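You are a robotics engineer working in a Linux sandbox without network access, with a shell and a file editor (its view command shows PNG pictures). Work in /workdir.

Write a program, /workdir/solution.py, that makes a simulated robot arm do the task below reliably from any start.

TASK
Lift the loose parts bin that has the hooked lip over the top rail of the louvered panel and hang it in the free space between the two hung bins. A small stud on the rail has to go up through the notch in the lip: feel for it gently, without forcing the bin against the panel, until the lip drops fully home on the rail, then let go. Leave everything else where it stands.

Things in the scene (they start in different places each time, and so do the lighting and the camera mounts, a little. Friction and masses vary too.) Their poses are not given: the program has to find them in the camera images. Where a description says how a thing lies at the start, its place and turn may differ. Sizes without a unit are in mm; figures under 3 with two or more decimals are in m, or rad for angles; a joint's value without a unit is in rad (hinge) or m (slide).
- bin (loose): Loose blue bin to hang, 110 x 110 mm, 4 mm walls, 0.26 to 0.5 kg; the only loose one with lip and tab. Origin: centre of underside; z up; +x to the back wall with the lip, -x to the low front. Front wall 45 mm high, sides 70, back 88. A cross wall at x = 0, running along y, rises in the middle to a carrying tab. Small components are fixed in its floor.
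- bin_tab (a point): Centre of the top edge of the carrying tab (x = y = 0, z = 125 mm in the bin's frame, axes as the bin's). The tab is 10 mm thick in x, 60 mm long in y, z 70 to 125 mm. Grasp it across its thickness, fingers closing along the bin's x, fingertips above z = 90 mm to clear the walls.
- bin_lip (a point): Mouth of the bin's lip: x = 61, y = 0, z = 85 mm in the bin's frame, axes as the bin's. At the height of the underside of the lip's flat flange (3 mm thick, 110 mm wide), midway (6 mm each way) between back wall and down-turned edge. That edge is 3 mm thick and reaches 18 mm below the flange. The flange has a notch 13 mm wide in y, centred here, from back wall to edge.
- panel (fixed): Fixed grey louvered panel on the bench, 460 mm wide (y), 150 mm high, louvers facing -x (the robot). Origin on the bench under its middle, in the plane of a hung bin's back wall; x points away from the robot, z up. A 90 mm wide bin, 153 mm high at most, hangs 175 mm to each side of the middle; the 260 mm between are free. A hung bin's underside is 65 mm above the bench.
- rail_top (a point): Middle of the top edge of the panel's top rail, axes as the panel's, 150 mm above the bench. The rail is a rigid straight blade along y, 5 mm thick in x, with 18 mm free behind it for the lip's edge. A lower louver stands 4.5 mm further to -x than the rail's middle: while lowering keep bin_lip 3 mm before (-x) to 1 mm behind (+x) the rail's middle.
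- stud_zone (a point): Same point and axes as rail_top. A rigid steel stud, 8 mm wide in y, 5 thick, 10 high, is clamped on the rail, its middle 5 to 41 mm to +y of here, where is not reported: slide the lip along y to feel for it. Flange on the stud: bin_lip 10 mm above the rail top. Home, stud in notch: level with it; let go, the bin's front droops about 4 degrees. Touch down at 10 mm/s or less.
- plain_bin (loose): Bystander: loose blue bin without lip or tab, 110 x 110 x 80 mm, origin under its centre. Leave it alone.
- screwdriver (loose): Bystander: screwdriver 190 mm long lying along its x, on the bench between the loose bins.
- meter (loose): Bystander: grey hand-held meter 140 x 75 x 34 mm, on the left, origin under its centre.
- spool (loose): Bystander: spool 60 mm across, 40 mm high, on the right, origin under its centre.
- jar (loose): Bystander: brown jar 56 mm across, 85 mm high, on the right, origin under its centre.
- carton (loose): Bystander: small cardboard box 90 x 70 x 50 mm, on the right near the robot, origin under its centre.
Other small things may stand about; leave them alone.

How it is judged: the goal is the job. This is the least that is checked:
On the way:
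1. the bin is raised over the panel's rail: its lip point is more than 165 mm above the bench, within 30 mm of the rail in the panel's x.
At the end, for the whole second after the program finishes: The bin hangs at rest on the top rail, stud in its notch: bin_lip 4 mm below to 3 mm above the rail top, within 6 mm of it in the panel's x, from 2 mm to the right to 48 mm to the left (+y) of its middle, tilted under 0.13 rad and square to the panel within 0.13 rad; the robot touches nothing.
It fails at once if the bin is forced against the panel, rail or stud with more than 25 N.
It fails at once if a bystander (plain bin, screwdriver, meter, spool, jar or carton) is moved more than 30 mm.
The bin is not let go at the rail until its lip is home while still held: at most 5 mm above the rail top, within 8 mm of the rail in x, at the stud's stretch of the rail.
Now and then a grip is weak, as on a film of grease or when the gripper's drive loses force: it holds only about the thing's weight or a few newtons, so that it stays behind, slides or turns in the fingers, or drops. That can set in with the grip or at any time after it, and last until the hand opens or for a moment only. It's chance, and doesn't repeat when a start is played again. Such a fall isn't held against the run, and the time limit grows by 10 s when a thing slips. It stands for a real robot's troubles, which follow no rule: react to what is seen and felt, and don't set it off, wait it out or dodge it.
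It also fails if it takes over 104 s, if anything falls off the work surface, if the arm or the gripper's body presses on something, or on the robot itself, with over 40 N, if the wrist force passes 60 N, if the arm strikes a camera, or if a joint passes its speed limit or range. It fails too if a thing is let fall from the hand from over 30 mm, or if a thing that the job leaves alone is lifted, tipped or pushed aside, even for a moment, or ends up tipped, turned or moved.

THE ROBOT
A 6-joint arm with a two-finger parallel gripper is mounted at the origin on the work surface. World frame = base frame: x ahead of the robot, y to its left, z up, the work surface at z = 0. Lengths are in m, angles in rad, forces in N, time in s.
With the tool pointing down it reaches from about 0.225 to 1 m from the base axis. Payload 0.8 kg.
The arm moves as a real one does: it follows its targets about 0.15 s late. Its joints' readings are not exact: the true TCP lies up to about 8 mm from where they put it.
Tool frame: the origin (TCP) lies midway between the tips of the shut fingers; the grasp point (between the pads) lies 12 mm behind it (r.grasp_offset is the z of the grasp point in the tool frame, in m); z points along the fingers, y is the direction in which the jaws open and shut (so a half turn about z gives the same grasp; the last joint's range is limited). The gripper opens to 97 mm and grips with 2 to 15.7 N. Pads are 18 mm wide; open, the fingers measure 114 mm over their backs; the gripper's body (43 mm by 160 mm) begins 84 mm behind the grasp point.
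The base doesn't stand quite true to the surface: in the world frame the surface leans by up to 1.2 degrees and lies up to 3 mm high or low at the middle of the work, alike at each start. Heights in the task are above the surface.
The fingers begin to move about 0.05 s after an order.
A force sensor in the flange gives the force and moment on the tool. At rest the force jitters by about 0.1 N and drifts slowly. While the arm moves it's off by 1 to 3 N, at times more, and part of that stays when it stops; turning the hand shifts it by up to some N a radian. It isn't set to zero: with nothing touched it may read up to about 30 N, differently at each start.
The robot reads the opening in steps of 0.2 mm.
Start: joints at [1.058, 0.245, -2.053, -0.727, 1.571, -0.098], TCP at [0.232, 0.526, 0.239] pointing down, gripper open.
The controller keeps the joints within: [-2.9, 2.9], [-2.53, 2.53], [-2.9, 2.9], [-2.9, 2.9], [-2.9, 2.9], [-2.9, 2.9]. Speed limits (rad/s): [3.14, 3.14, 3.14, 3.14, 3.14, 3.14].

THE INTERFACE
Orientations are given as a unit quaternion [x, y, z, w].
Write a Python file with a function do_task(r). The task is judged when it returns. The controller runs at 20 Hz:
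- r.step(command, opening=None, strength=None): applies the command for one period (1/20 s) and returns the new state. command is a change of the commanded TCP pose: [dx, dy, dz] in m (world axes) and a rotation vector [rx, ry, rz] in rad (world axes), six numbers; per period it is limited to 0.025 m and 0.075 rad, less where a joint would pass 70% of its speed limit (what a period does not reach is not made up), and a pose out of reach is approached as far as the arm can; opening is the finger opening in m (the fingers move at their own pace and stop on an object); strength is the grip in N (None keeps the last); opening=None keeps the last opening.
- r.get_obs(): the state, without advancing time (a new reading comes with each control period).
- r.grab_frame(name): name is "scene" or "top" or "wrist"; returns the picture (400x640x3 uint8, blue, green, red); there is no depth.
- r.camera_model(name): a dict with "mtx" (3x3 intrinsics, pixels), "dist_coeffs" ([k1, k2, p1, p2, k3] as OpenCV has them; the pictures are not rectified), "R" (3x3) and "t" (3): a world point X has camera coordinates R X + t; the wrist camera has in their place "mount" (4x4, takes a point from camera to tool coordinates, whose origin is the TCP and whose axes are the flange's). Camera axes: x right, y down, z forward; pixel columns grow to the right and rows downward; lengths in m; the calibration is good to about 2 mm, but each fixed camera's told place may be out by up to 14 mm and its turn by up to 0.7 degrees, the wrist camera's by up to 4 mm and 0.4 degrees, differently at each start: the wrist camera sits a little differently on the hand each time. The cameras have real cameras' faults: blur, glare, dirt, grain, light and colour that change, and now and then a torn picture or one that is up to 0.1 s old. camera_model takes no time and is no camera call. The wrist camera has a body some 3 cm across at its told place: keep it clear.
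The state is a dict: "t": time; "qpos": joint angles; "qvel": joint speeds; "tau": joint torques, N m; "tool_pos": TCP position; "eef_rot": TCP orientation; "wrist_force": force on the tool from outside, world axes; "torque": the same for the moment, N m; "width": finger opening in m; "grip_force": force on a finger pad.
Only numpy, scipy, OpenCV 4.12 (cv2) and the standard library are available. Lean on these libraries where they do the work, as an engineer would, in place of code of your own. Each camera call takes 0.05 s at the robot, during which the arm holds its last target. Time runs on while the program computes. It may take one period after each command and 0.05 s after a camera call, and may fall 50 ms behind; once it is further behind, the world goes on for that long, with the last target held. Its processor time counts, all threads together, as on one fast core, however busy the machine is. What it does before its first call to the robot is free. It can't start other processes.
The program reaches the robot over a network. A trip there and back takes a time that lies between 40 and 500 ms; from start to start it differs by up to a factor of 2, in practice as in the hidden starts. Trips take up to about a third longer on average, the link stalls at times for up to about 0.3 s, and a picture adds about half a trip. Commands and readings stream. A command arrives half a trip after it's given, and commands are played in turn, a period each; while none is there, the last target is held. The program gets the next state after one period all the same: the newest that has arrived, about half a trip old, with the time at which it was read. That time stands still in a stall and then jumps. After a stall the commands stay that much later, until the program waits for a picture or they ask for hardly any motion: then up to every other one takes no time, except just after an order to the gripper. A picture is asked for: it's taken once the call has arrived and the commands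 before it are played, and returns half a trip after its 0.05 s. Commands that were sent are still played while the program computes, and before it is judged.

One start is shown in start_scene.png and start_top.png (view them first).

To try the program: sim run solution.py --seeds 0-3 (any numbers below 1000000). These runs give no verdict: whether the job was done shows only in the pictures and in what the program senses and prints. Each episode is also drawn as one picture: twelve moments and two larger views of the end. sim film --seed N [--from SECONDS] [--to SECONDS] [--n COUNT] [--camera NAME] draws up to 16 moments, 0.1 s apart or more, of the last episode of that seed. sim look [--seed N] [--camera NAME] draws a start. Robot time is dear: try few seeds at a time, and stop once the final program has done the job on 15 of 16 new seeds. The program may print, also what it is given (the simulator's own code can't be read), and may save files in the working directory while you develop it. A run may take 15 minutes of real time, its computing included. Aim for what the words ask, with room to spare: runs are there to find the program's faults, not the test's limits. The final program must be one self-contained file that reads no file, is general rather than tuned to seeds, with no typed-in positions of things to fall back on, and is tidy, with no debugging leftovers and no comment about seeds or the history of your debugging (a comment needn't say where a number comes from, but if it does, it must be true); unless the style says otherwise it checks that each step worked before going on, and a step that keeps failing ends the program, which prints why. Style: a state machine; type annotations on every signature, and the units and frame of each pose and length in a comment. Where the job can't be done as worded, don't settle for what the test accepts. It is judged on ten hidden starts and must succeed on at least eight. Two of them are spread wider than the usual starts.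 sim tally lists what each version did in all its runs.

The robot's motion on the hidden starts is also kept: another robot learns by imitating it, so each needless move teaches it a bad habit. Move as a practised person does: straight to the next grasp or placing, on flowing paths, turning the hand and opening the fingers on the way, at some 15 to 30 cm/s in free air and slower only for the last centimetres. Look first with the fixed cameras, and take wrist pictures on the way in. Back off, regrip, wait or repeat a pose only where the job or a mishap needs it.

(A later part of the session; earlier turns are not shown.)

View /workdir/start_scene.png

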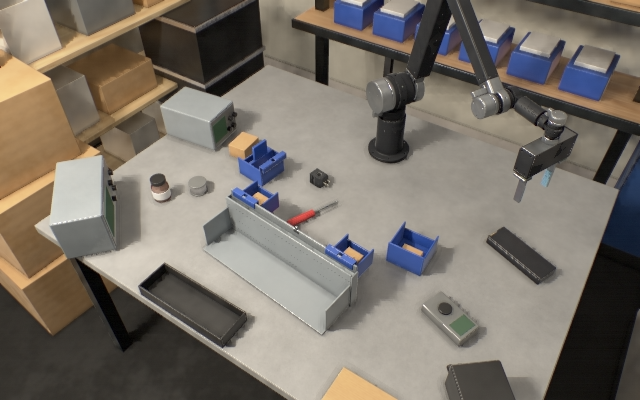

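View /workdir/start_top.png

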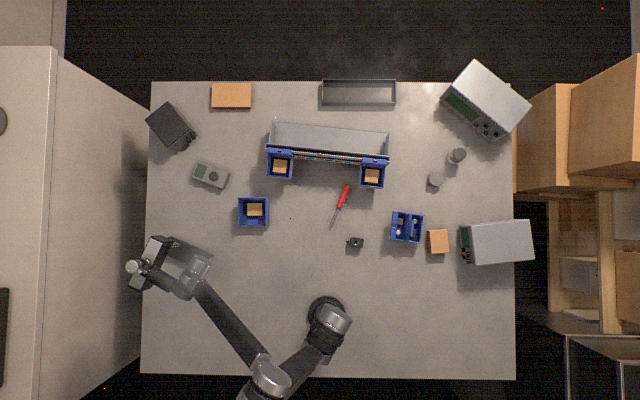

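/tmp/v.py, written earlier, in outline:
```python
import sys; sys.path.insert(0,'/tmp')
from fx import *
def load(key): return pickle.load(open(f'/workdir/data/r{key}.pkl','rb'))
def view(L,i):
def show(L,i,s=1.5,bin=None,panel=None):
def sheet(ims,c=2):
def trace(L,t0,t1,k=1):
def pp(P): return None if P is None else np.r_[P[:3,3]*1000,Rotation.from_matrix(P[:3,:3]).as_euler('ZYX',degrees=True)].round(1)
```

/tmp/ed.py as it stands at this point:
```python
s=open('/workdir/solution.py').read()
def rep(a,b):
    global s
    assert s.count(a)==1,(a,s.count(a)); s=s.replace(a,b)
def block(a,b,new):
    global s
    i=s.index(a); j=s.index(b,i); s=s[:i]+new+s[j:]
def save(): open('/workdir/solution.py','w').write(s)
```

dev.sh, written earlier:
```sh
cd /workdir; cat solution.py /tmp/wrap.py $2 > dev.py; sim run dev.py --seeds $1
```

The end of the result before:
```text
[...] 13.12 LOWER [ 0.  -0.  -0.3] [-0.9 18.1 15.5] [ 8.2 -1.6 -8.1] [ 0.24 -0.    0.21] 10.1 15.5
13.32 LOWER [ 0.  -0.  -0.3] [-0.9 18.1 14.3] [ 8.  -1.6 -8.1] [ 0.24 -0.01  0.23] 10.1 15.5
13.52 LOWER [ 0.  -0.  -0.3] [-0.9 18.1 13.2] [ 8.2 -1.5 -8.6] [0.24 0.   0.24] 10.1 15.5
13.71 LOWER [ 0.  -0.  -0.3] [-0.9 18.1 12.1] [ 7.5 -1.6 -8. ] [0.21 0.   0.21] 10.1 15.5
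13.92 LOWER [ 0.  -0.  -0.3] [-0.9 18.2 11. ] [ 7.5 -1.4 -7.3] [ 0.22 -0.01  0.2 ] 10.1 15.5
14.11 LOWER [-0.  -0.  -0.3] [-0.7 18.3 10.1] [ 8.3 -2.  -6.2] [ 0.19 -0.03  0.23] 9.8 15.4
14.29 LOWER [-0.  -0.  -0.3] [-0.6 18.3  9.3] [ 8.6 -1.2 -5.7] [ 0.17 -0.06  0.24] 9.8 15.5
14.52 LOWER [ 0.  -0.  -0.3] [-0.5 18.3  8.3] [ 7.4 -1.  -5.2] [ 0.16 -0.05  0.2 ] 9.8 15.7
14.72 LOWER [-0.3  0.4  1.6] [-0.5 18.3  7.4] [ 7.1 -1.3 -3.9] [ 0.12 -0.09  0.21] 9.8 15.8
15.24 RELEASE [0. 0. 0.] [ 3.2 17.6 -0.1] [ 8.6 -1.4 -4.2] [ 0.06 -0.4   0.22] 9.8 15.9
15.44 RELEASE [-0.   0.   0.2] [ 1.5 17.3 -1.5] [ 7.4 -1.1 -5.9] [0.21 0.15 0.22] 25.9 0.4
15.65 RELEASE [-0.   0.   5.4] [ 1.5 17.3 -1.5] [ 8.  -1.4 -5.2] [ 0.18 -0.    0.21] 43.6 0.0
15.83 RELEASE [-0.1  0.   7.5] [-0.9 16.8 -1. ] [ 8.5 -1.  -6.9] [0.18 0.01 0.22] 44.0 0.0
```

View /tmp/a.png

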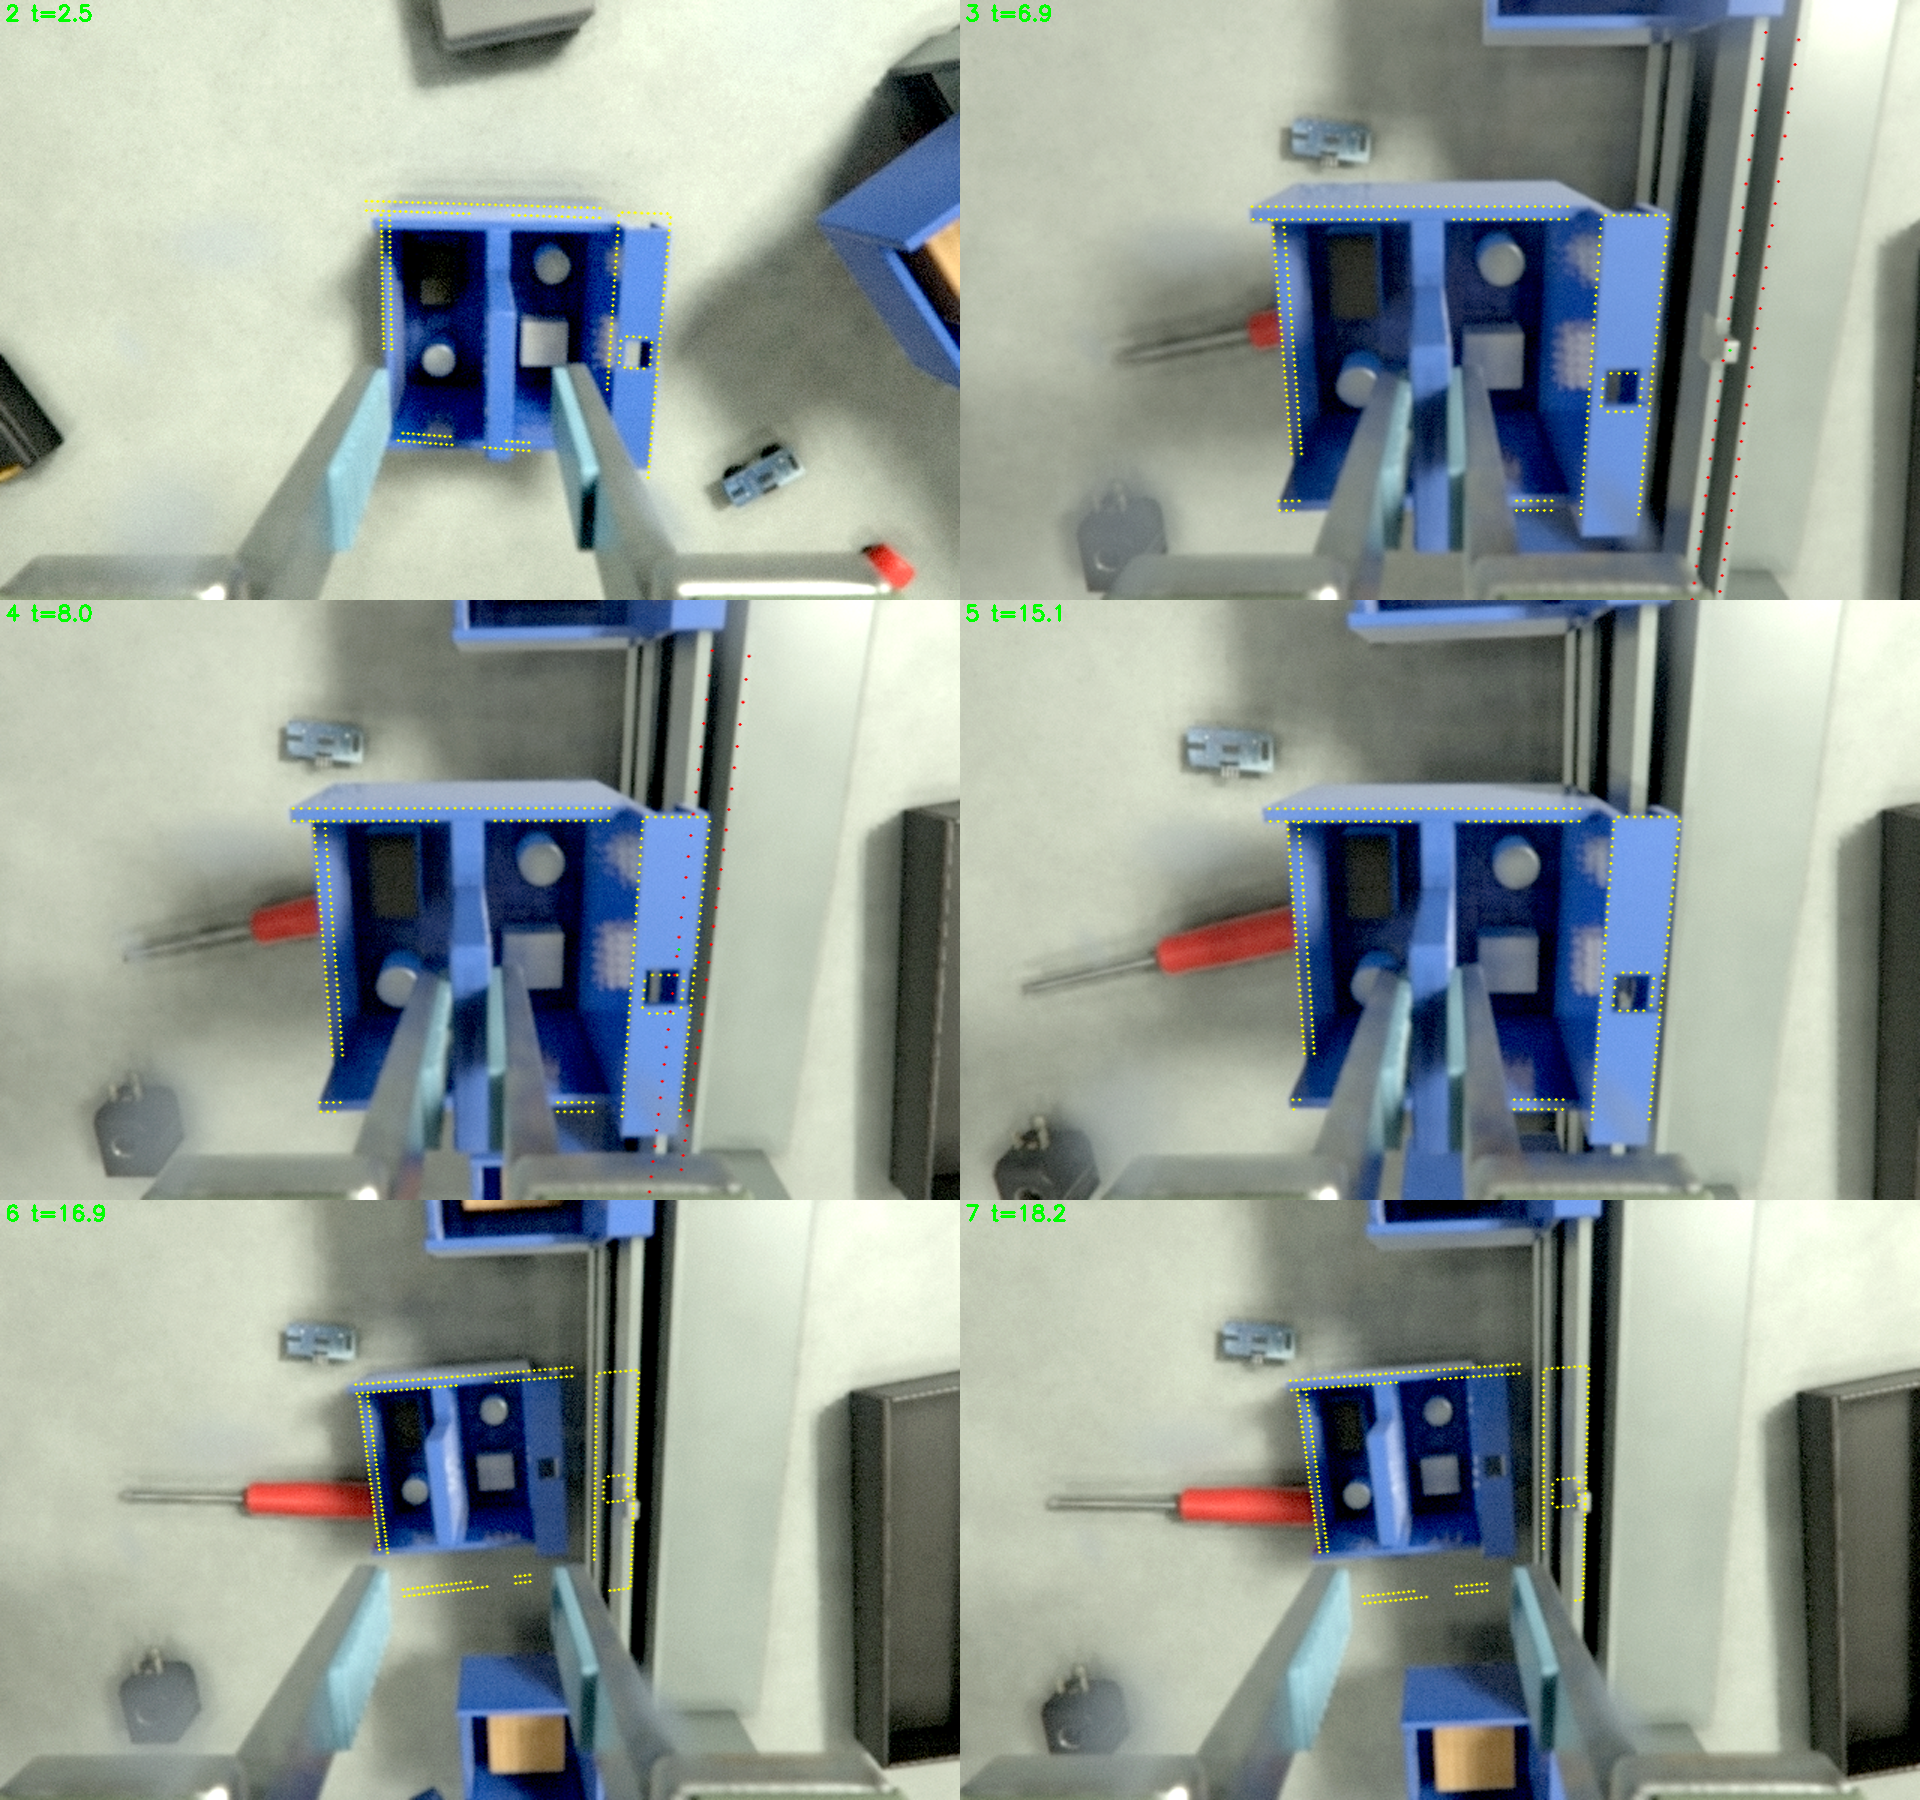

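```bash
cd /workdir && python3 -c "
import sys;sys.path.insert(0,'/tmp')
from v import *
for f in sorted(glob.glob('data/r*.pkl')):
    k=f[6:-4];L=load(k);print('==',k,len(L['frames']))
    best={}
    for e in L['ev']:
        if e[0]=='fit_bin' and (e[1] not in best or e[2][0]>best[e[1]][0]): best[e[1]]=e[2]
    print(' shares',{i:(round(b[0],2),'H' if L['frames'][i][3]['width']<.015 else 'o') for i,b in best.items()})
    print(' first',pp(best[min(best)][1]), 'lean',(best[min(best)][1][:2,2]*57.3).round(2))
    print(' rail',[(e[1],pp(e[2])[2]) for e in L['ev'] if e[0]=='fit_rail' and e[2] is not None])
    print(' lipz',[(i,round(apply(b[1],LIP)[2]*1000-150,1)) for i,b in best.items()][-3:])
"; ls data/f*.pkl | head -1; python3 -c "
import pickle;d=pickle.load(open('/workdir/data/f171537.pkl','rb'));print(type(d), d.keys() if isinstance(d,dict) else [ (x[0] if isinstance(x,tuple) else type(x)) for x in d])"
```

```text
== 114351 13
 shares {2: (0.57, 'o'), 3: (0.78, 'H'), 4: (0.78, 'H'), 5: (0.86, 'H'), 6: (0.59, 'o'), 7: (0.57, 'o'), 8: (0.59, 'o'), 9: (0.62, 'o'), 10: (0.58, 'o'), 11: (0.6, 'o'), 12: (0.59, 'o')}
 first [467.1 320.6  13.4 -48.9  -7.3  -1.6] lean [-3.55  6.59]
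 rail [(3, np.float64(20.7)), (4, np.float64(18.3))]
 lipz [(10, np.float64(29.1)), (11, np.float64(27.2)), (12, np.float64(29.5))]
== 134328 7
 shares {2: (0.99, 'o'), 3: (0.87, 'H'), 4: (0.93, 'H'), 5: (0.97, 'H'), 6: (0.98, 'o')}
 first [334.9 249.7  -3.3  51.8  -0.3  -0.4] lean [-0.47  0.04]
 rail [(3, np.float64(-0.8)), (4, np.float64(-5.4))]
 lipz [(4, np.float64(40.1)), (5, np.float64(-7.2)), (6, np.float64(-6.8))]
== 160067 7
 shares {2: (0.89, 'o'), 3: (0.79, 'H'), 4: (0.8, 'H'), 5: (0.84, 'H'), 6: (0.88, 'o')}
 first [442.5 399.8  -1.8  52.7  -0.1   0. ] lean [-0.06 -0.1 ]
 rail [(3, np.float64(-2.1)), (4, np.float64(-5.2))]
 lipz [(4, np.float64(44.9)), (5, np.float64(-7.6)), (6, np.float64(-6.9))]
== 185532 7
 shares {2: (1.0, 'o'), 3: (0.94, 'H'), 4: (0.93, 'H'), 5: (0.97, 'H'), 6: (0.98, 'o')}
 first [ 363.4 -333.3   -9.7  142.7   -0.9   -0.9] lean [ 0.14 -1.26]
 rail [(3, np.float64(-3.6)), (4, np.float64(-3.7))]
 lipz [(4, np.float64(43.9)), (5, np.float64(-1.2)), (6, np.float64(-1.8))]
== 197195 7
 shares {2: (1.0, 'o'), 3: (0.93, 'H'), 4: (0.96, 'H'), 5: (0.97, 'H'), 6: (1.0, 'o')}
 first [ 438.2  191.1   -2.8 -135.    -0.3   -1. ] lean [ 0.9  -0.48]
 rail [(3, np.float64(-7.7)), (4, np.float64(-9.3))]
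 lipz [(4, np.float64(38.7)), (5, np.float64(-7.7)), (6, np.float64(-7.2))]
== 200219 7
 shares {2: (1.0, 'o'), 3: (0.93, 'H'), 4: (0.93, 'H'), 5: (0.95, 'H'), 6: (0.96, 'o')}
 first [ 381.8 -245.4   -9.4  -29.2    0.5    0.8] lean [ 0.09 -0.93]
 rail [(3, np.float64(-6.3)), (4, np.float64(-6.6))]
 lipz [(4, np.float64(40.9)), (5, np.float64(-3.8)), (6, np.float64(-3.1))]
== 20026 7
 shares {2: (1.0, 'o'), 3: (0.89, 'H'), 4: (0.95, 'H'), 5: (0.97, 'H'), 6: (0.98, 'o')}
 first [413.2 190.5  -0.7  74.3  -1.1   0.6] lean [ 0.25 -1.21]
 rail [(3, np.float64(-6.6)), (4, np.float64(-6.2))]
 lipz [(4, np.float64(40.6)), (5, np.float64(-3.2)), (6, np.float64(-2.1))]
== 272685 7
 shares {2: (0.93, 'o'), 3: (0.93, 'H'), 4: (0.9, 'H'), 5: (0.84, 'H'), 6: (0.96, 'o')}
 first [379.  246.8  -0.6  61.6  -0.6   0.2] lean [-0.1  -0.68]
 rail [(3, np.float64(-2.3)), (4, np.float64(-2.5))]
 lipz [(4, np.float64(44.7)), (5, np.float64(-8.4)), (6, np.float64(-1.6))]
== 307473 11
 shares {2: (0.83, 'o'), 3: (0.79, 'H'), 4: (0.76, 'H'), 6: (0.85, 'o'), 7: (0.84, 'H'), 8: (0.8, 'H'), 9: (0.81, 'H'), 10: (0.84, 'o')}
 first [ 394.3 -337.9  -11.2   38.5   -1.2    1.6] lean [ 0.03 -1.99]
 rail [(3, np.float64(-2.8)), (4, np.float64(-4.9)), (7, np.float64(-4.9)), (8, np.float64(-5.1))]
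 lipz [(8, np.float64(41.8)), (9, np.float64(-4.0)), (10, np.float64(-1.1))]
== 41229 7
 shares {2: (0.85, 'o'), 3: (0.76, 'H'), 4: (0.82, 'H'), 5: (0.77, 'H'), 6: (0.84, 'o')}
 first [ 438.2 -366.6  -11.3  146.4   -0.8   -0.1] lean [ 0.59 -0.53]
 rail [(3, np.float64(-10.3)), (4, np.float64(-9.0))]
 lipz [(4, np.float64(35.7)), (5, np.float64(-6.2)), (6, np.float64(-4.0))]
== 42735 7
 shares {2: (0.83, 'o'), 3: (0.95, 'H'), 4: (0.95, 'H'), 5: (0.95, 'H'), 6: (0.98, 'o')}
 first [340.1 308.4   1.4 -54.2   0.6  -0.8] lean [ 0.98 -0.06]
 rail [(3, np.float64(-3.9)), (4, np.float64(-5.4))]
 lipz [(4, np.float64(42.9)), (5, np.float64(-2.9)), (6, np.float64(-2.5))]
== 75510 9
 shares {2: (0.83, 'o'), 3: (0.55, 'o'), 4: (0.85, 'o'), 5: (0.82, 'H'), 6: (0.81, 'H'), 7: (0.82, 'H'), 8: (0.83, 'o')}
 first [458.4 150.3  -3.1 -34.8   0.3   0.3] lean [ 0.08 -0.45]
 rail [(5, np.float64(-4.8)), (6, np.float64(-7.6))]
 lipz [(6, np.float64(41.7)), (7, np.float64(-7.5)), (8, np.float64(-6.2))]
== 89297 9
 shares {2: (0.93, 'o'), 3: (0.51, 'o'), 4: (0.9, 'o'), 5: (0.95, 'H'), 6: (0.95, 'H'), 7: (0.96, 'H'), 8: (0.97, 'o')}
 first [ 523.8 -326.5  -11.4   67.1   -1.2    0.9] lean [ 0.37 -1.47]
 rail [(5, np.float64(-4.4)), (6, np.float64(-7.0))]
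 lipz [(6, np.float64(42.4)), (7, np.float64(-5.9)), (8, np.float64(-5.1))]
data/f134328.pkl
<class 'dict'> dict_keys(['obs', 'top_m', 'top', 'scene_m', 'scene', 'wrist_m', 'wrist'])
```

```bash
cd /workdir && python3 -c "
import sys;sys.path.insert(0,'/tmp')
from v import *
L=load(114351);v=view(L,2)
B=[e[2] for e in L['ev'] if e[0]=='find_bin'][0]
gs=match_turns([v],BIN,BIN_TINT,B[:3,3],yaw_of(B)+QUARTERS)
for s,g in gs: print(s,pp(g))
b=cv2.resize(np.uint8(np.clip(v.blue/v.blue.max()*255,0,255)),None,fx=1.5,fy=1.5)
sheet([show(L,2,bin=gs[0][1]),cv2.cvtColor(b,cv2.COLOR_GRAY2BGR)])
print([pp(e[3][0]) for e in L['ev'] if e[0]=='fit_bin'][:2])
for c,o,lip,st in L['steps'][30:52]: print(o['t'],o['tool_pos'].round(4),np.abs(o['qvel']).max().round(2),st)
print(L['frames'][2][3]['t'],L['frames'][2][3]['tool_pos'])
"
```

View /tmp/a.png

```text
0.8745890259742737 [459.1 319.1   0.  -48.    0.    0. ]
0.6507524251937866 [459.  298.2   0.   42.    0.    0. ]
0.6329659819602966 [474.7 303.3   0.  132.    0.    0. ]
0.5764937996864319 [ 489.8  320.8    0.  -138.     0.     0. ]
[array([458.3, 319.1,   0. , -48. ,   0. ,   0. ]), array([458.3, 298.3,   0. ,  42. ,   0. ,   0. ])]
2.05 [0.443 0.359 0.189] 0.33 APPROACH
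2.1083 [0.451 0.353 0.187] 0.26 APPROACH
2.15 [0.456 0.349 0.186] 0.21 APPROACH
2.2083 [0.462 0.346 0.185] 0.14 APPROACH
2.2583 [0.465 0.344 0.185] 0.08 APPROACH
2.3083 [0.467 0.344 0.184] 0.05 APPROACH
2.7083 [0.469 0.344 0.184] 0.0 GRASP
2.7583 [0.47  0.344 0.184] 0.0 GRASP
2.8083 [0.47  0.344 0.184] 0.0 GRASP
2.8583 [0.47  0.344 0.184] 0.0 GRASP
2.9083 [0.47  0.344 0.184] 0.02 GRASP
2.95 [0.47  0.343 0.184] 0.11 GRASP
3.0083 [0.472 0.342 0.183] 0.2 GRASP
3.0583 [0.473 0.342 0.183] 0.27 GRASP
3.1 [0.473 0.341 0.181] 0.34 GRASP
3.1583 [0.471 0.34  0.177] 0.4 GRASP
3.2083 [0.469 0.34  0.171] 0.38 GRASP
3.225 [0.469 0.339 0.169] 0.36 GRASP
3.3 [0.466 0.338 0.159] 0.35 GRASP
3.35 [0.465 0.337 0.152] 0.37 GRASP
3.4083 [0.465 0.336 0.143] 0.38 GRASP
3.4667 [0.465 0.335 0.135] 0.35 GRASP
2.5333 [0.469 0.343 0.184]
```

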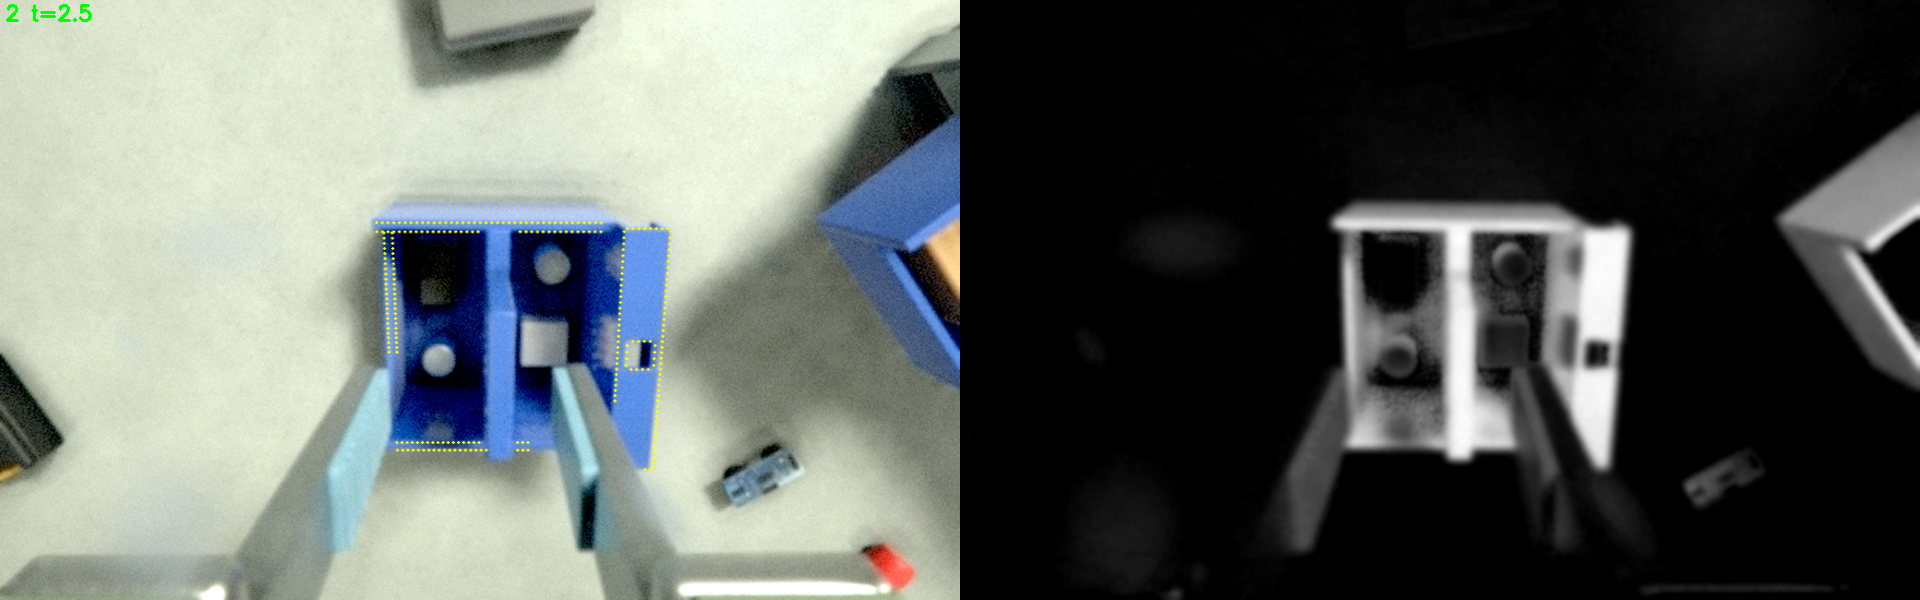

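```bash
cd /workdir && cp solution.py /tmp/sol_v15.py; bash /tmp/dev.sh 105,114,115 | grep -v -E "LOCATE$|APPROACH$|GRASP$|CARRY$|ALIGN$|LOWER$|CHECK$|RELEASE$"
```

```text
seed 105: ran (27.31 s, 1.38 s of it while the program computed)
  peaks (forces smoothed over 0.04 s; joint_speed as a share of its limit): {'wrist_N': 5.69, 'joint_speed': 0.3}
  printed:
    key 349523
     16.1 s  lip at x 0.4, y 29.2, 10.3 mm above the rail
     16.1 s  FEEL
     23.9 s  lip at x 1.0, y 25.2, 1.0 mm above the rail
     25.9 s  the bin hangs on the rail
    shares [0.81, 0.57, 0.57, 0.42, 0.56, 0.57, 0.33, 0.61, 0.46, 0.38, 0.61, 0.56, 0.56, 0.55, 0.55, 0.57, 0.61, 0.61, 0.61, 0.61, 0.59, 0.59, 0.59, 0.59, 0.59, 0.61, 0.61, 0.51, 0.57, 0.57, 0.57, 0.57, 0.57, 0.57, 0.59, 0.59, 0.57, 0.72] stud [29.8, 29.1]
    railz [-1.3, -3.6]
seed 114: ran (23.54 s, 0.27 s of it while the program computed)
  peaks (forces smoothed over 0.04 s; joint_speed as a share of its limit): {'wrist_N': 4.01, 'joint_speed': 0.29}
  printed:
    key 120257
     20.2 s  lip at x 1.0, y 23.5, 0.1 mm above the rail
     22.2 s  the bin hangs on the rail
    shares [0.87, 0.86, 0.87, 0.87, 0.76] stud [23.6, 23.4]
    railz [-9.1, -9.8]
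seed 115: ran (22.27 s, 0.72 s of it while the program computed)
  peaks (forces smoothed over 0.04 s; joint_speed as a share of its limit): {'wrist_N': 4.5, 'joint_speed': 0.35}
  printed:
    key 140946
     19.0 s  lip at x 0.3, y 4.2, -0.7 mm above the rail
     20.9 s  the bin hangs on the rail
    shares [0.8, 0.69, 0.69, 0.63, 0.69, 0.69, 0.35, 0.69, 0.69, 0.28, 0.72, 0.71, 0.77] stud [3.1, 3.8]
    railz [-4.0, -7.1]
seed 105 drawn, picture: /workdir/pics/film_80_105.png
seed 114 drawn, picture: /workdir/pics/film_80_114.png
seed 115 drawn, picture: /workdir/pics/film_80_115.png
3 run
```

```bash
cd /workdir && python3 /tmp/v.py 349523:3,4,5,7 140946:3,6
```

View /tmp/a.png

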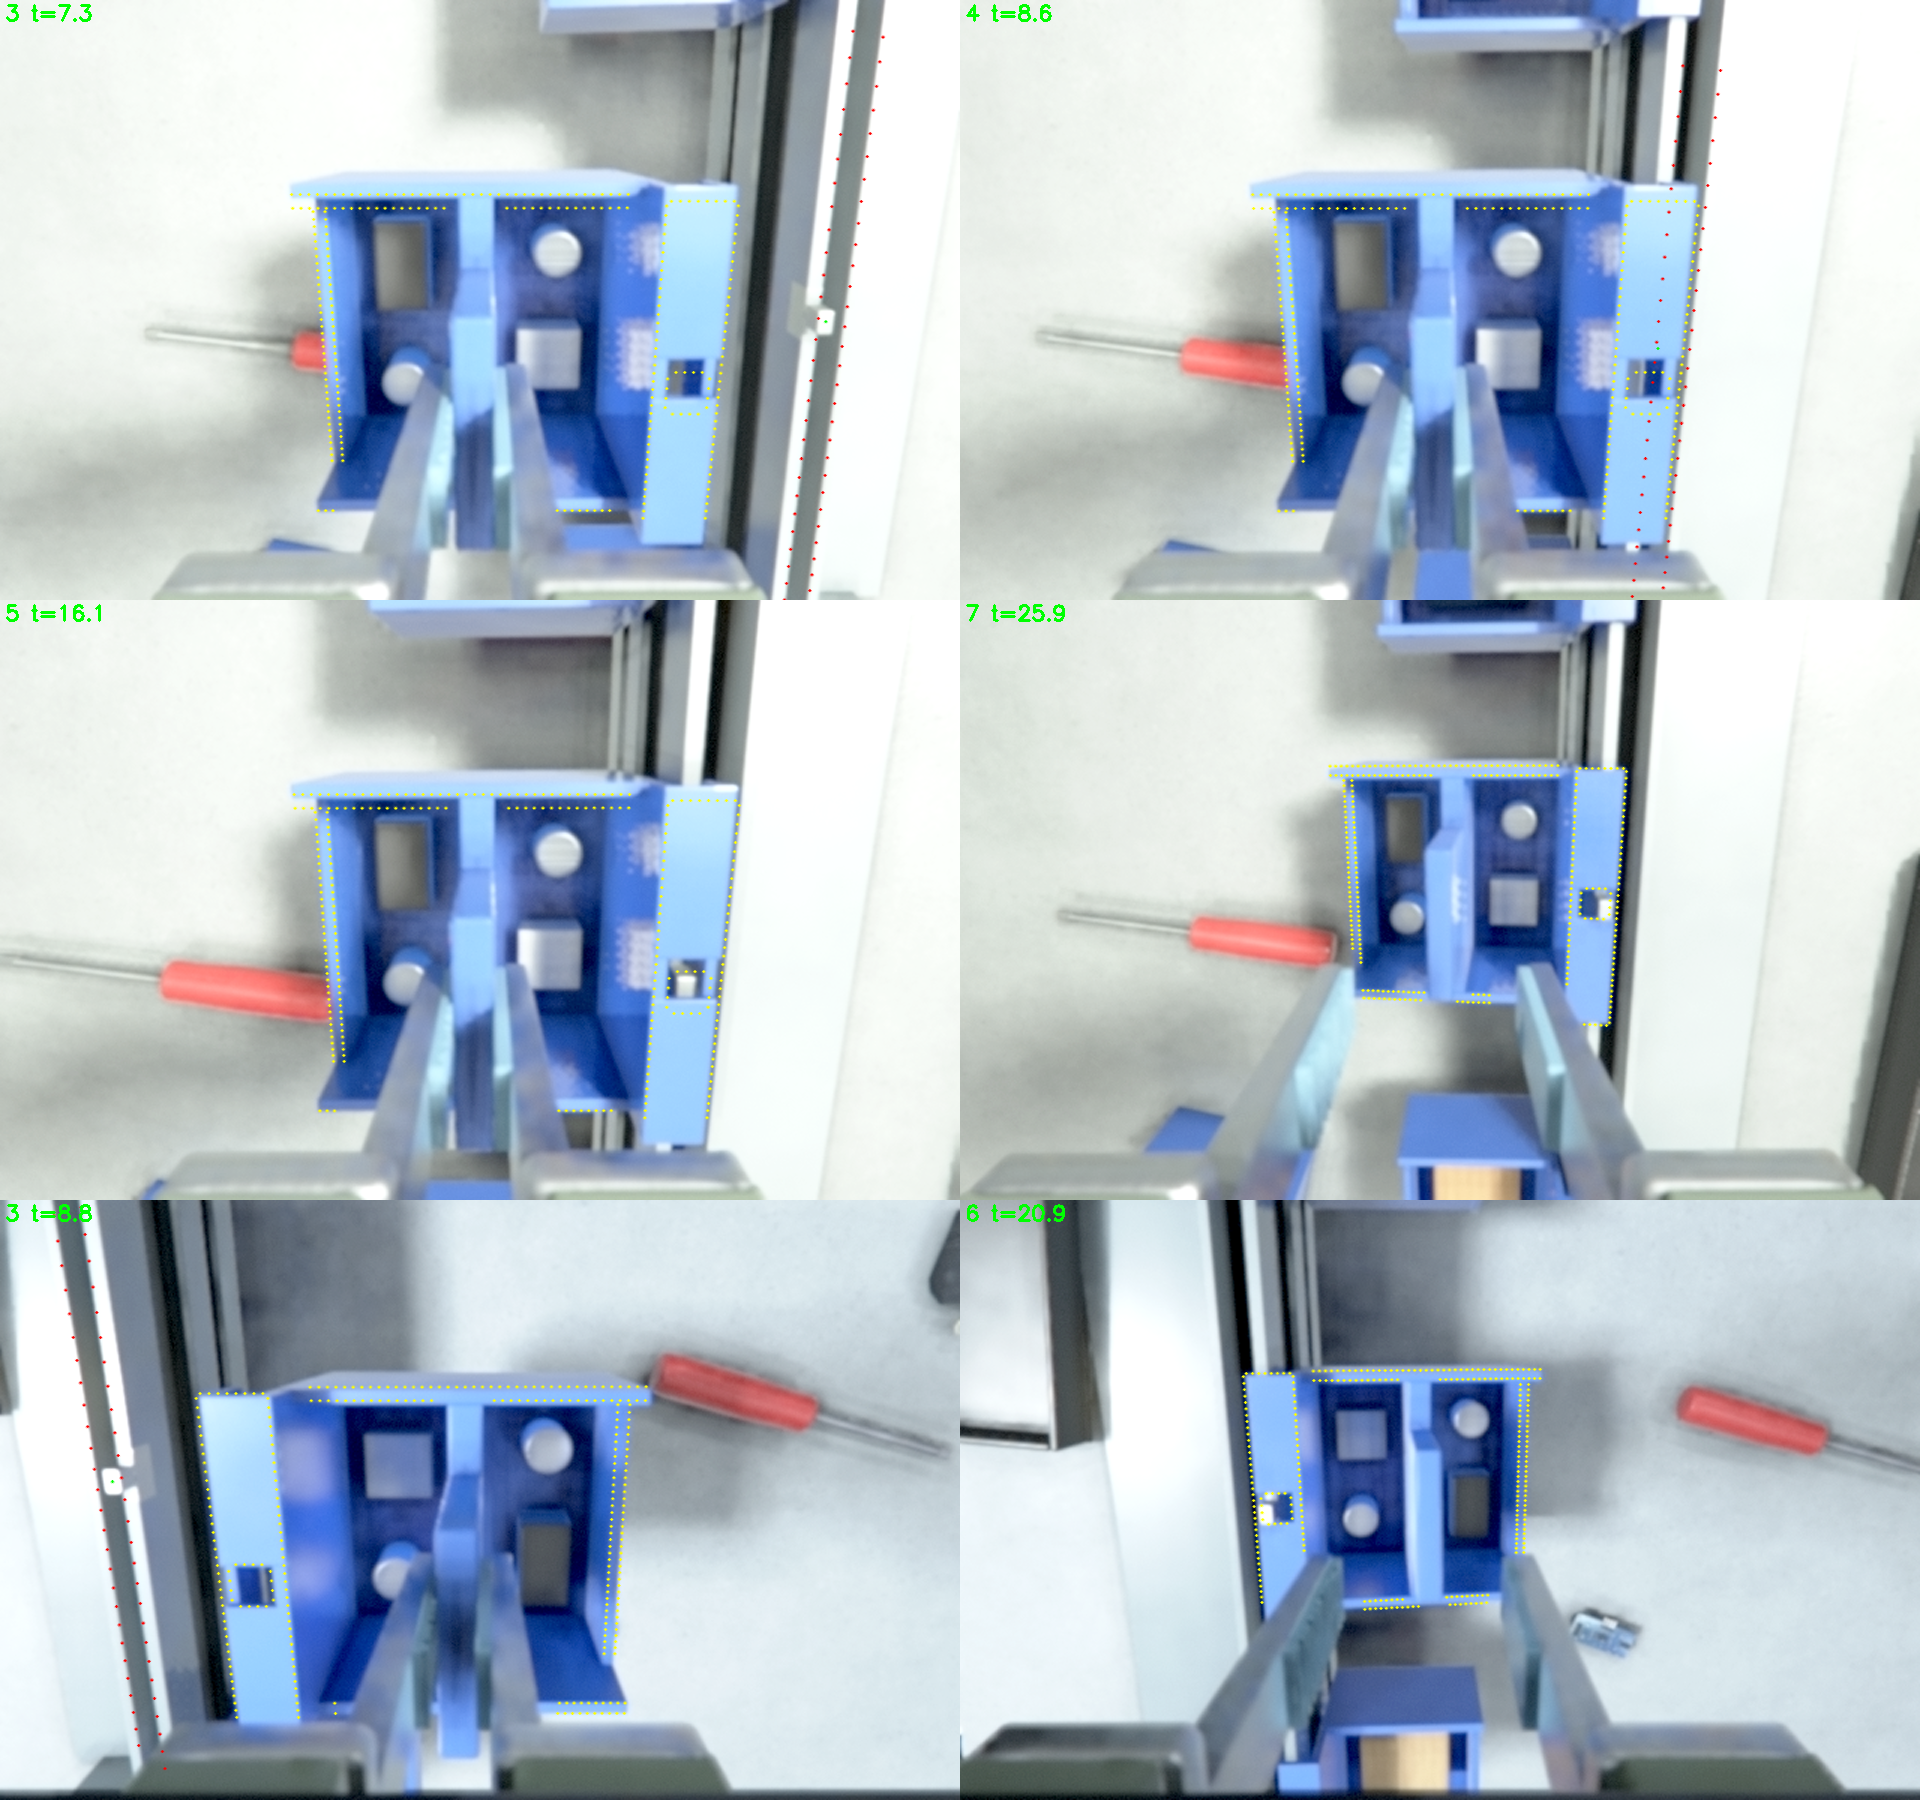

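```bash
cd /workdir && cat > /tmp/e1.py <<'EOF'
import sys;sys.path.insert(0,'/tmp')
from ed import *
import ed
block('def fit_bin(view','def fit_fallen(','''def rim_shift(view: View, pixels: Array, normals: Array, reach: int) -> Array:
    """The shift (pixels, up to `reach` each way) that lays the most rim points on an edge of the blue."""
    steps = np.arange(-reach, reach + 1, 2.0)
    shifts = np.stack(np.meshgrid(steps, steps), axis=-1).reshape(-1, 2)
    inside, outside = (sample(view.blue, shifts[:, None] + pixels + side * normals) for side in (-1.5, 1.5))
    falls = inside - outside
    return shifts[np.tanh(falls / (0.5 * np.percentile(falls, 97) + 0.5)).sum(axis=1).argmax()]


def fit_bin(view: View, guess: Array, spread: Sequence[float], as_one: bool) -> tuple[float, Array]:
    """Fit the bin's rim to a wrist picture. Returns the share of the rim that fits, and the pose.

    `spread` is how far off the guess may be, in the bin's axes: x, y, z (m) and three turns (rad).
    The rim is first shifted `as_one`, which a brightly lit wall does not mislead; or else each
    point seeks its own edge, which copes better with a guess that is turned or at the wrong height.
    """
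    pivot = guess @ make_pose(GRASP)
    change = np.zeros(6)

    def pose_for(scaled: Array) -> Array:
        return pivot @ make_pose(*np.split(scaled * spread, 2)) @ make_pose(-GRASP)

    def search(rim: tuple[Array, Array], reach: int, shift: int = 0) -> tuple[Array, Array, Array, Array]:
        """Rim points, their normals, the pixels where the blue ends, and how far off those are."""
        points, pixels, normals = visible_rim(view, pose_for(change), rim)
        if len(points) < 30:
            return points[:0], normals[:0], pixels[:0], np.array([np.inf])
        if shift:
            pixels = pixels + rim_shift(view, pixels, normals, shift)
        offsets = np.arange(-reach - 1, reach + 2)
        profiles = sample(view.blue, pixels[:, None] + offsets[:, None] * normals[:, None])
        index, step = peak(profiles[:, :-2] - profiles[:, 2:])
        found = step > max(0.2 * np.percentile(step, 75), 0.5)
        targets = pixels + (index - reach)[:, None] * normals
        return points[found], normals[found], targets[found], np.where(found, index - reach, np.inf)

    coarse = [(WHOLE_RIM, 7, 24), (WHOLE_RIM, 6, 12)] if as_one else [(OUTER_RIM, 24), (OUTER_RIM, 10)]  # pixels
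    for stage, loss in zip([*coarse, (WHOLE_RIM, 5), (WHOLE_RIM, 3)], ["soft_l1"] * 3 + ["cauchy"]):
        points, normals, targets, _ = search(*stage)

        def misses(scaled: Array) -> Array:
            error = view.project(apply(pose_for(scaled), points)) - targets
            return np.r_[np.sum(error * normals, axis=1), 2.5 * scaled]

        change = least_squares(misses, change, loss=loss, f_scale=0.7, max_nfev=10).x
    return float(np.mean(np.abs(search(WHOLE_RIM, 4)[3]) < 1.5)), pose_for(change)


def best_fit(view: View, guesses: Sequence[Array], spread: Sequence[float], least: float = 0.48) -> Optional[Array]:
    """The bin's pose from the first guess that fits well, else from the best with a share above `least`."""
    best_share, best = least, None
    for guess, as_one in itertools.product(guesses, (True, False)):
        share, pose = fit_bin(view, guess, spread, as_one)
        if share > best_share:
            best_share, best = share, pose
        if share > 0.7:
            break
    return best


''')
save()
EOF
python3 /tmp/e1.py
cat > /tmp/bench.py <<'EOF'
import sys;sys.path.insert(0,'/tmp')
from v import *
rng=np.random.default_rng(0)
H=(0.001, 0.008, 0.01, 0.1, 1e-4, 1e-4);O=(0.02, 0.02, 0.008, 0.015, 0.015, 0.2);Rr=(0.01, 0.01, 0.01, 0.05, 0.1, 0.05)
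tot={}
for f in sorted(glob.glob('/workdir/data/r*.pkl')):
    k=f.split('/r')[-1][:-4];L=load(k);first={}
    for e in L['ev']:
        if e[0]=='fit_bin': first.setdefault(e[1],e[3][0])
    for i,g in first.items():
        v=view(L,i);held=v.opening<.015;sp=H if held else O if i==2 else Rr
        t=time.process_time();a=fit_bin(v,g,sp,True);t=time.process_time()-t;b=fit_bin(v,g,sp,False)
        T=max(a,b,key=lambda x:x[0]);res={True:[],False:[]};bad=0
        if T[0]>.62:
          for n in range(6):
            d=rng.normal(size=6)*((0.001,.004,.005,.06,0,0) if held else (.004,.004,.005,.015,.02,.04))
            g2=T[1]@make_pose(GRASP)@make_pose(d[:3],d[3:])@make_pose(-GRASP)
            for m in res:
                s,p=fit_bin(v,g2,sp,m);e=np.abs(apply(inverse(T[1])@p,LIP)-LIP)*1000;ok=e[:2].max()<2 and e[2]<4
                res[m].append(ok);tot.setdefault((held,m),[]).append(ok)
                if not ok: bad=max(bad,s)
        print(k,i,'H' if held else 'o',round(a[0],2),round(b[0],2),((apply(a[1],LIP)-apply(b[1],LIP))*1000).round(1),sum(res[True]),sum(res[False]),'worst false',round(bad,2),round(t*1000))
print({k:np.mean(v).round(2) for k,v in tot.items()})
EOF
python3 /tmp/bench.py
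```

```text
114351 2 o 0.73 0.47 [ -1.3 -14.6 -34.4] 6 0 worst false 0.53 74
114351 3 H 0.75 0.74 [-0.  0.  0.] 6 6 worst false 0 66
114351 4 H 0.74 0.74 [-0.  -0.   0.1] 5 6 worst false 0.59 59
114351 5 H 0.8 0.8 [ 0.  0. -0.] 6 6 worst false 0 42
114351 6 o 0.55 0.55 [ 0.  0. -0.] 0 0 worst false 0 42
114351 7 o 0.44 0.55 [  2.8   0.  -36. ] 0 0 worst false 0 51
114351 8 o 0.43 0.53 [-3.5  0.7 -6. ] 0 0 worst false 0 48
114351 9 o 0.48 0.56 [  5.9  -3.1 -49.1] 0 0 worst false 0 47
114351 10 o 0.42 0.53 [ -2.   -0.3 -15.6] 0 0 worst false 0 58
114351 11 o 0.41 0.54 [ -2.9  -0.3 -12.3] 0 0 worst false 0 67
114351 12 o 0.41 0.55 [ -2.   -0.6 -15.5] 0 0 worst false 0 48
120257 2 o 0.75 0.75 [-0.  -0.  -0.1] 6 6 worst false 0 47
120257 3 H 0.8 0.8 [-0.  0.  0.] 6 6 worst false 0 41
120257 4 H 0.82 0.82 [-0.  0.  0.] 6 6 worst false 0 36
120257 5 H 0.82 0.82 [-0. -0.  0.] 5 6 worst false 0.44 34
120257 6 o 0.67 0.67 [-0.  0.  0.] 6 6 worst false 0 43
134328 2 o 0.82 0.82 [ 0. -0. -0.] 6 6 worst false 0 43
134328 3 H 0.55 0.55 [-0. -0. -0.] 0 0 worst false 0 43
134328 4 H 0.53 0.53 [ 0. -0.  0.] 0 0 worst false 0 36
134328 5 H 0.63 0.63 [-0.  0.  0.] 6 6 worst false 0 48
134328 6 o 0.58 0.58 [ 0.  0. -0.] 0 0 worst false 0 43
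140946 2 o 0.6 0.6 [0. 0. 0.] 0 0 worst false 0 43
140946 3 H 0.48 0.47 [ 0. -0. -0.] 0 0 worst false 0 43
140946 4 H 0.47 0.46 [-0. -0.  0.] 0 0 worst false 0 41
140946 5 H 0.49 0.49 [ 0.  0. -0.] 0 0 worst false 0 41
140946 6 o 0.45 0.55 [7.4 0.6 0.3] 0 0 worst false 0 55
160067 2 o 0.78 0.78 [ 0.  0. -0.] 6 6 worst false 0 39
160067 3 H 0.68 0.68 [0. 0. 0.] 6 6 worst false 0 42
160067 4 H 0.68 0.68 [ 0. -0. -0.] 5 6 worst false 0.49 42
160067 5 H 0.72 0.72 [ 0.  0. -0.] 6 6 worst false 0 42
160067 6 o 0.76 0.76 [ 0. -0. -0.] 6 6 worst false 0 46
185532 2 o 0.83 0.83 [-0.  0. -0.] 6 6 worst false 0 49
185532 3 H 0.73 0.73 [ 0. -0.  0.] 6 6 worst false 0 37
185532 4 H 0.76 0.76 [-0. -0. -0.] 6 6 worst false 0 61
185532 5 H 0.75 0.75 [ 0. -0.  0.] 6 6 worst false 0 53
185532 6 o 0.71 0.7 [-0.  -0.   0.1] 6 6 worst false 0 40
197195 2 o 0.79 0.79 [-0. -0. -0.] 6 6 worst false 0 50
197195 3 H 0.67 0.66 [-0.  0. -0.] 5 6 worst false 0.46 44
197195 4 H 0.64 0.64 [0. 0. 0.] 6 6 worst false 0 39
197195 5 H 0.68 0.68 [-0.  0. -0.] 6 6 worst false 0 41
197195 6 o 0.41 0.64 [ 1.5 -0.4  0.4] 6 6 worst false 0 60
200219 2 o 0.85 0.85 [-0.   0.   0.1] 6 6 worst false 0 50
200219 3 H 0.87 0.87 [0. 0. 0.] 6 6 worst false 0 37
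200219 4 H 0.87 0.87 [0. 0. 0.] 6 6 worst false 0 35
200219 5 H 0.88 0.89 [-0.  0.  0.] 6 6 worst false 0 40
200219 6 o 0.86 0.86 [ 0.  0. -0.] 6 6 worst false 0 52
20026 2 o 0.82 0.82 [-0.   0.1 -0.6] 6 6 worst false 0 41
20026 3 H 0.6 0.6 [0. 0. 0.] 0 0 worst false 0 45
20026 4 H 0.58 0.58 [-0. -0. -0.] 0 0 worst false 0 45
20026 5 H 0.68 0.68 [-0.  0.  0.] 6 6 worst false 0 40
20026 6 o 0.7 0.71 [-0.  -0.   0.1] 6 6 worst false 0 43
272685 2 o 0.86 0.86 [ 0. -0. -0.] 6 6 worst false 0 46
272685 3 H 0.89 0.89 [-0. -0. -0.] 6 6 worst false 0 38
272685 4 H 0.88 0.87 [-0. -0.  0.] 6 6 worst false 0 32
272685 5 H 0.77 0.76 [-0. -0. -0.] 5 6 worst false 0.62 50
272685 6 o 0.92 0.92 [ 0.  0. -0.] 6 6 worst false 0 41
307473 2 o 0.66 0.66 [-0.  -0.   0.1] 6 6 worst false 0 48
307473 3 H 0.61 0.61 [0. 0. 0.] 0 0 worst false 0 48
307473 4 H 0.34 0.34 [ 3.1 -0.8 14.4] 0 0 worst false 0 49
307473 6 o 0.7 0.7 [-0. -0.  0.] 6 6 worst false 0 44
307473 7 H 0.72 0.72 [-0.  0.  0.] 6 6 worst false 0 42
307473 8 H 0.63 0.63 [0. 0. 0.] 6 6 worst false 0 35
307473 9 H 0.64 0.64 [-0.  0. -0.] 6 6 worst false 0 41
307473 10 o 0.68 0.69 [ 0.   0.  -0.1] 6 6 worst false 0 47
349523 2 o 0.61 0.61 [-0. -0.  0.] 0 0 worst false 0 40
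349523 3 H 0.3 0.39 [ 1.2  7.  -1.8] 0 0 worst false 0 44
349523 4 H 0.41 0.4 [-0.   6.9  0.1] 0 0 worst false 0 44
349523 5 H 0.38 0.4 [0.  6.8 0.1] 0 0 worst false 0 40
349523 6 H 0.28 0.4 [ 3.3  8.3 -1.7] 0 0 worst false 0 49
349523 7 o 0.35 0.52 [ 2.  -0.4 -0.3] 0 0 worst false 0 44
41229 2 o 0.72 0.72 [ 0. -0.  0.] 6 6 worst false 0 61
41229 3 H 0.58 0.58 [-0.  0. -0.] 0 0 worst false 0 68
41229 4 H 0.69 0.69 [ 0. -0.  0.] 6 6 worst false 0 69
41229 5 H 0.6 0.6 [-0.  0. -0.] 0 0 worst false 0 67
41229 6 o 0.7 0.7 [ 0. -0.  0.] 6 6 worst false 0 69
42735 2 o 0.61 0.62 [-0.  -0.1 -0.3] 6 6 worst false 0 46
42735 3 H 0.79 0.79 [0. 0. 0.] 6 6 worst false 0 38
42735 4 H 0.79 0.78 [0. 0. 0.] 6 6 worst false 0 58
42735 5 H 0.79 0.79 [-0. -0. -0.] 6 6 worst false 0 67
42735 6 o 0.68 0.68 [ 0. -0. -0.] 6 6 worst false 0 67
75510 2 o 0.65 0.65 [ 0.  -0.  -0.1] 6 6 worst false 0 44
75510 3 o 0.31 0.39 [  6.6  -5.3 -28.2] 0 0 worst false 0 58
75510 4 o 0.71 0.71 [ 0. -0. -0.] 6 6 worst false 0 48
75510 5 H 0.69 0.69 [-0. -0. -0.] 6 6 worst false 0 40
75510 6 H 0.68 0.68 [ 0. -0.  0.] 5 6 worst false 0.4 38
75510 7 H 0.7 0.71 [-0. -0. -0.] 6 6 worst false 0 45
75510 8 o 0.67 0.67 [ 0.  -0.  -0.1] 6 6 worst false 0 76
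89297 2 o 0.86 0.86 [0. 0. 0.] 6 6 worst false 0 73
89297 3 o 0.28 0.35 [-0.7 -0.2 -0.2] 0 0 worst false 0 48
89297 4 o 0.78 0.79 [ 0. -0. -0.] 6 6 worst false 0 47
89297 5 H 0.93 0.93 [ 0.  0. -0.] 6 6 worst false 0 37
89297 6 H 0.93 0.93 [ 0.  0. -0.] 6 6 worst false 0 32
89297 7 H 0.95 0.95 [ 0. -0.  0.] 6 6 worst false 0 33
89297 8 o 0.96 0.96 [ 0.  0. -0.] 6 6 worst false 0 45
{(False, True): np.float64(1.0), (False, False): np.float64(0.97), (True, True): np.float64(0.97), (True, False): np.float64(1.0)}
```

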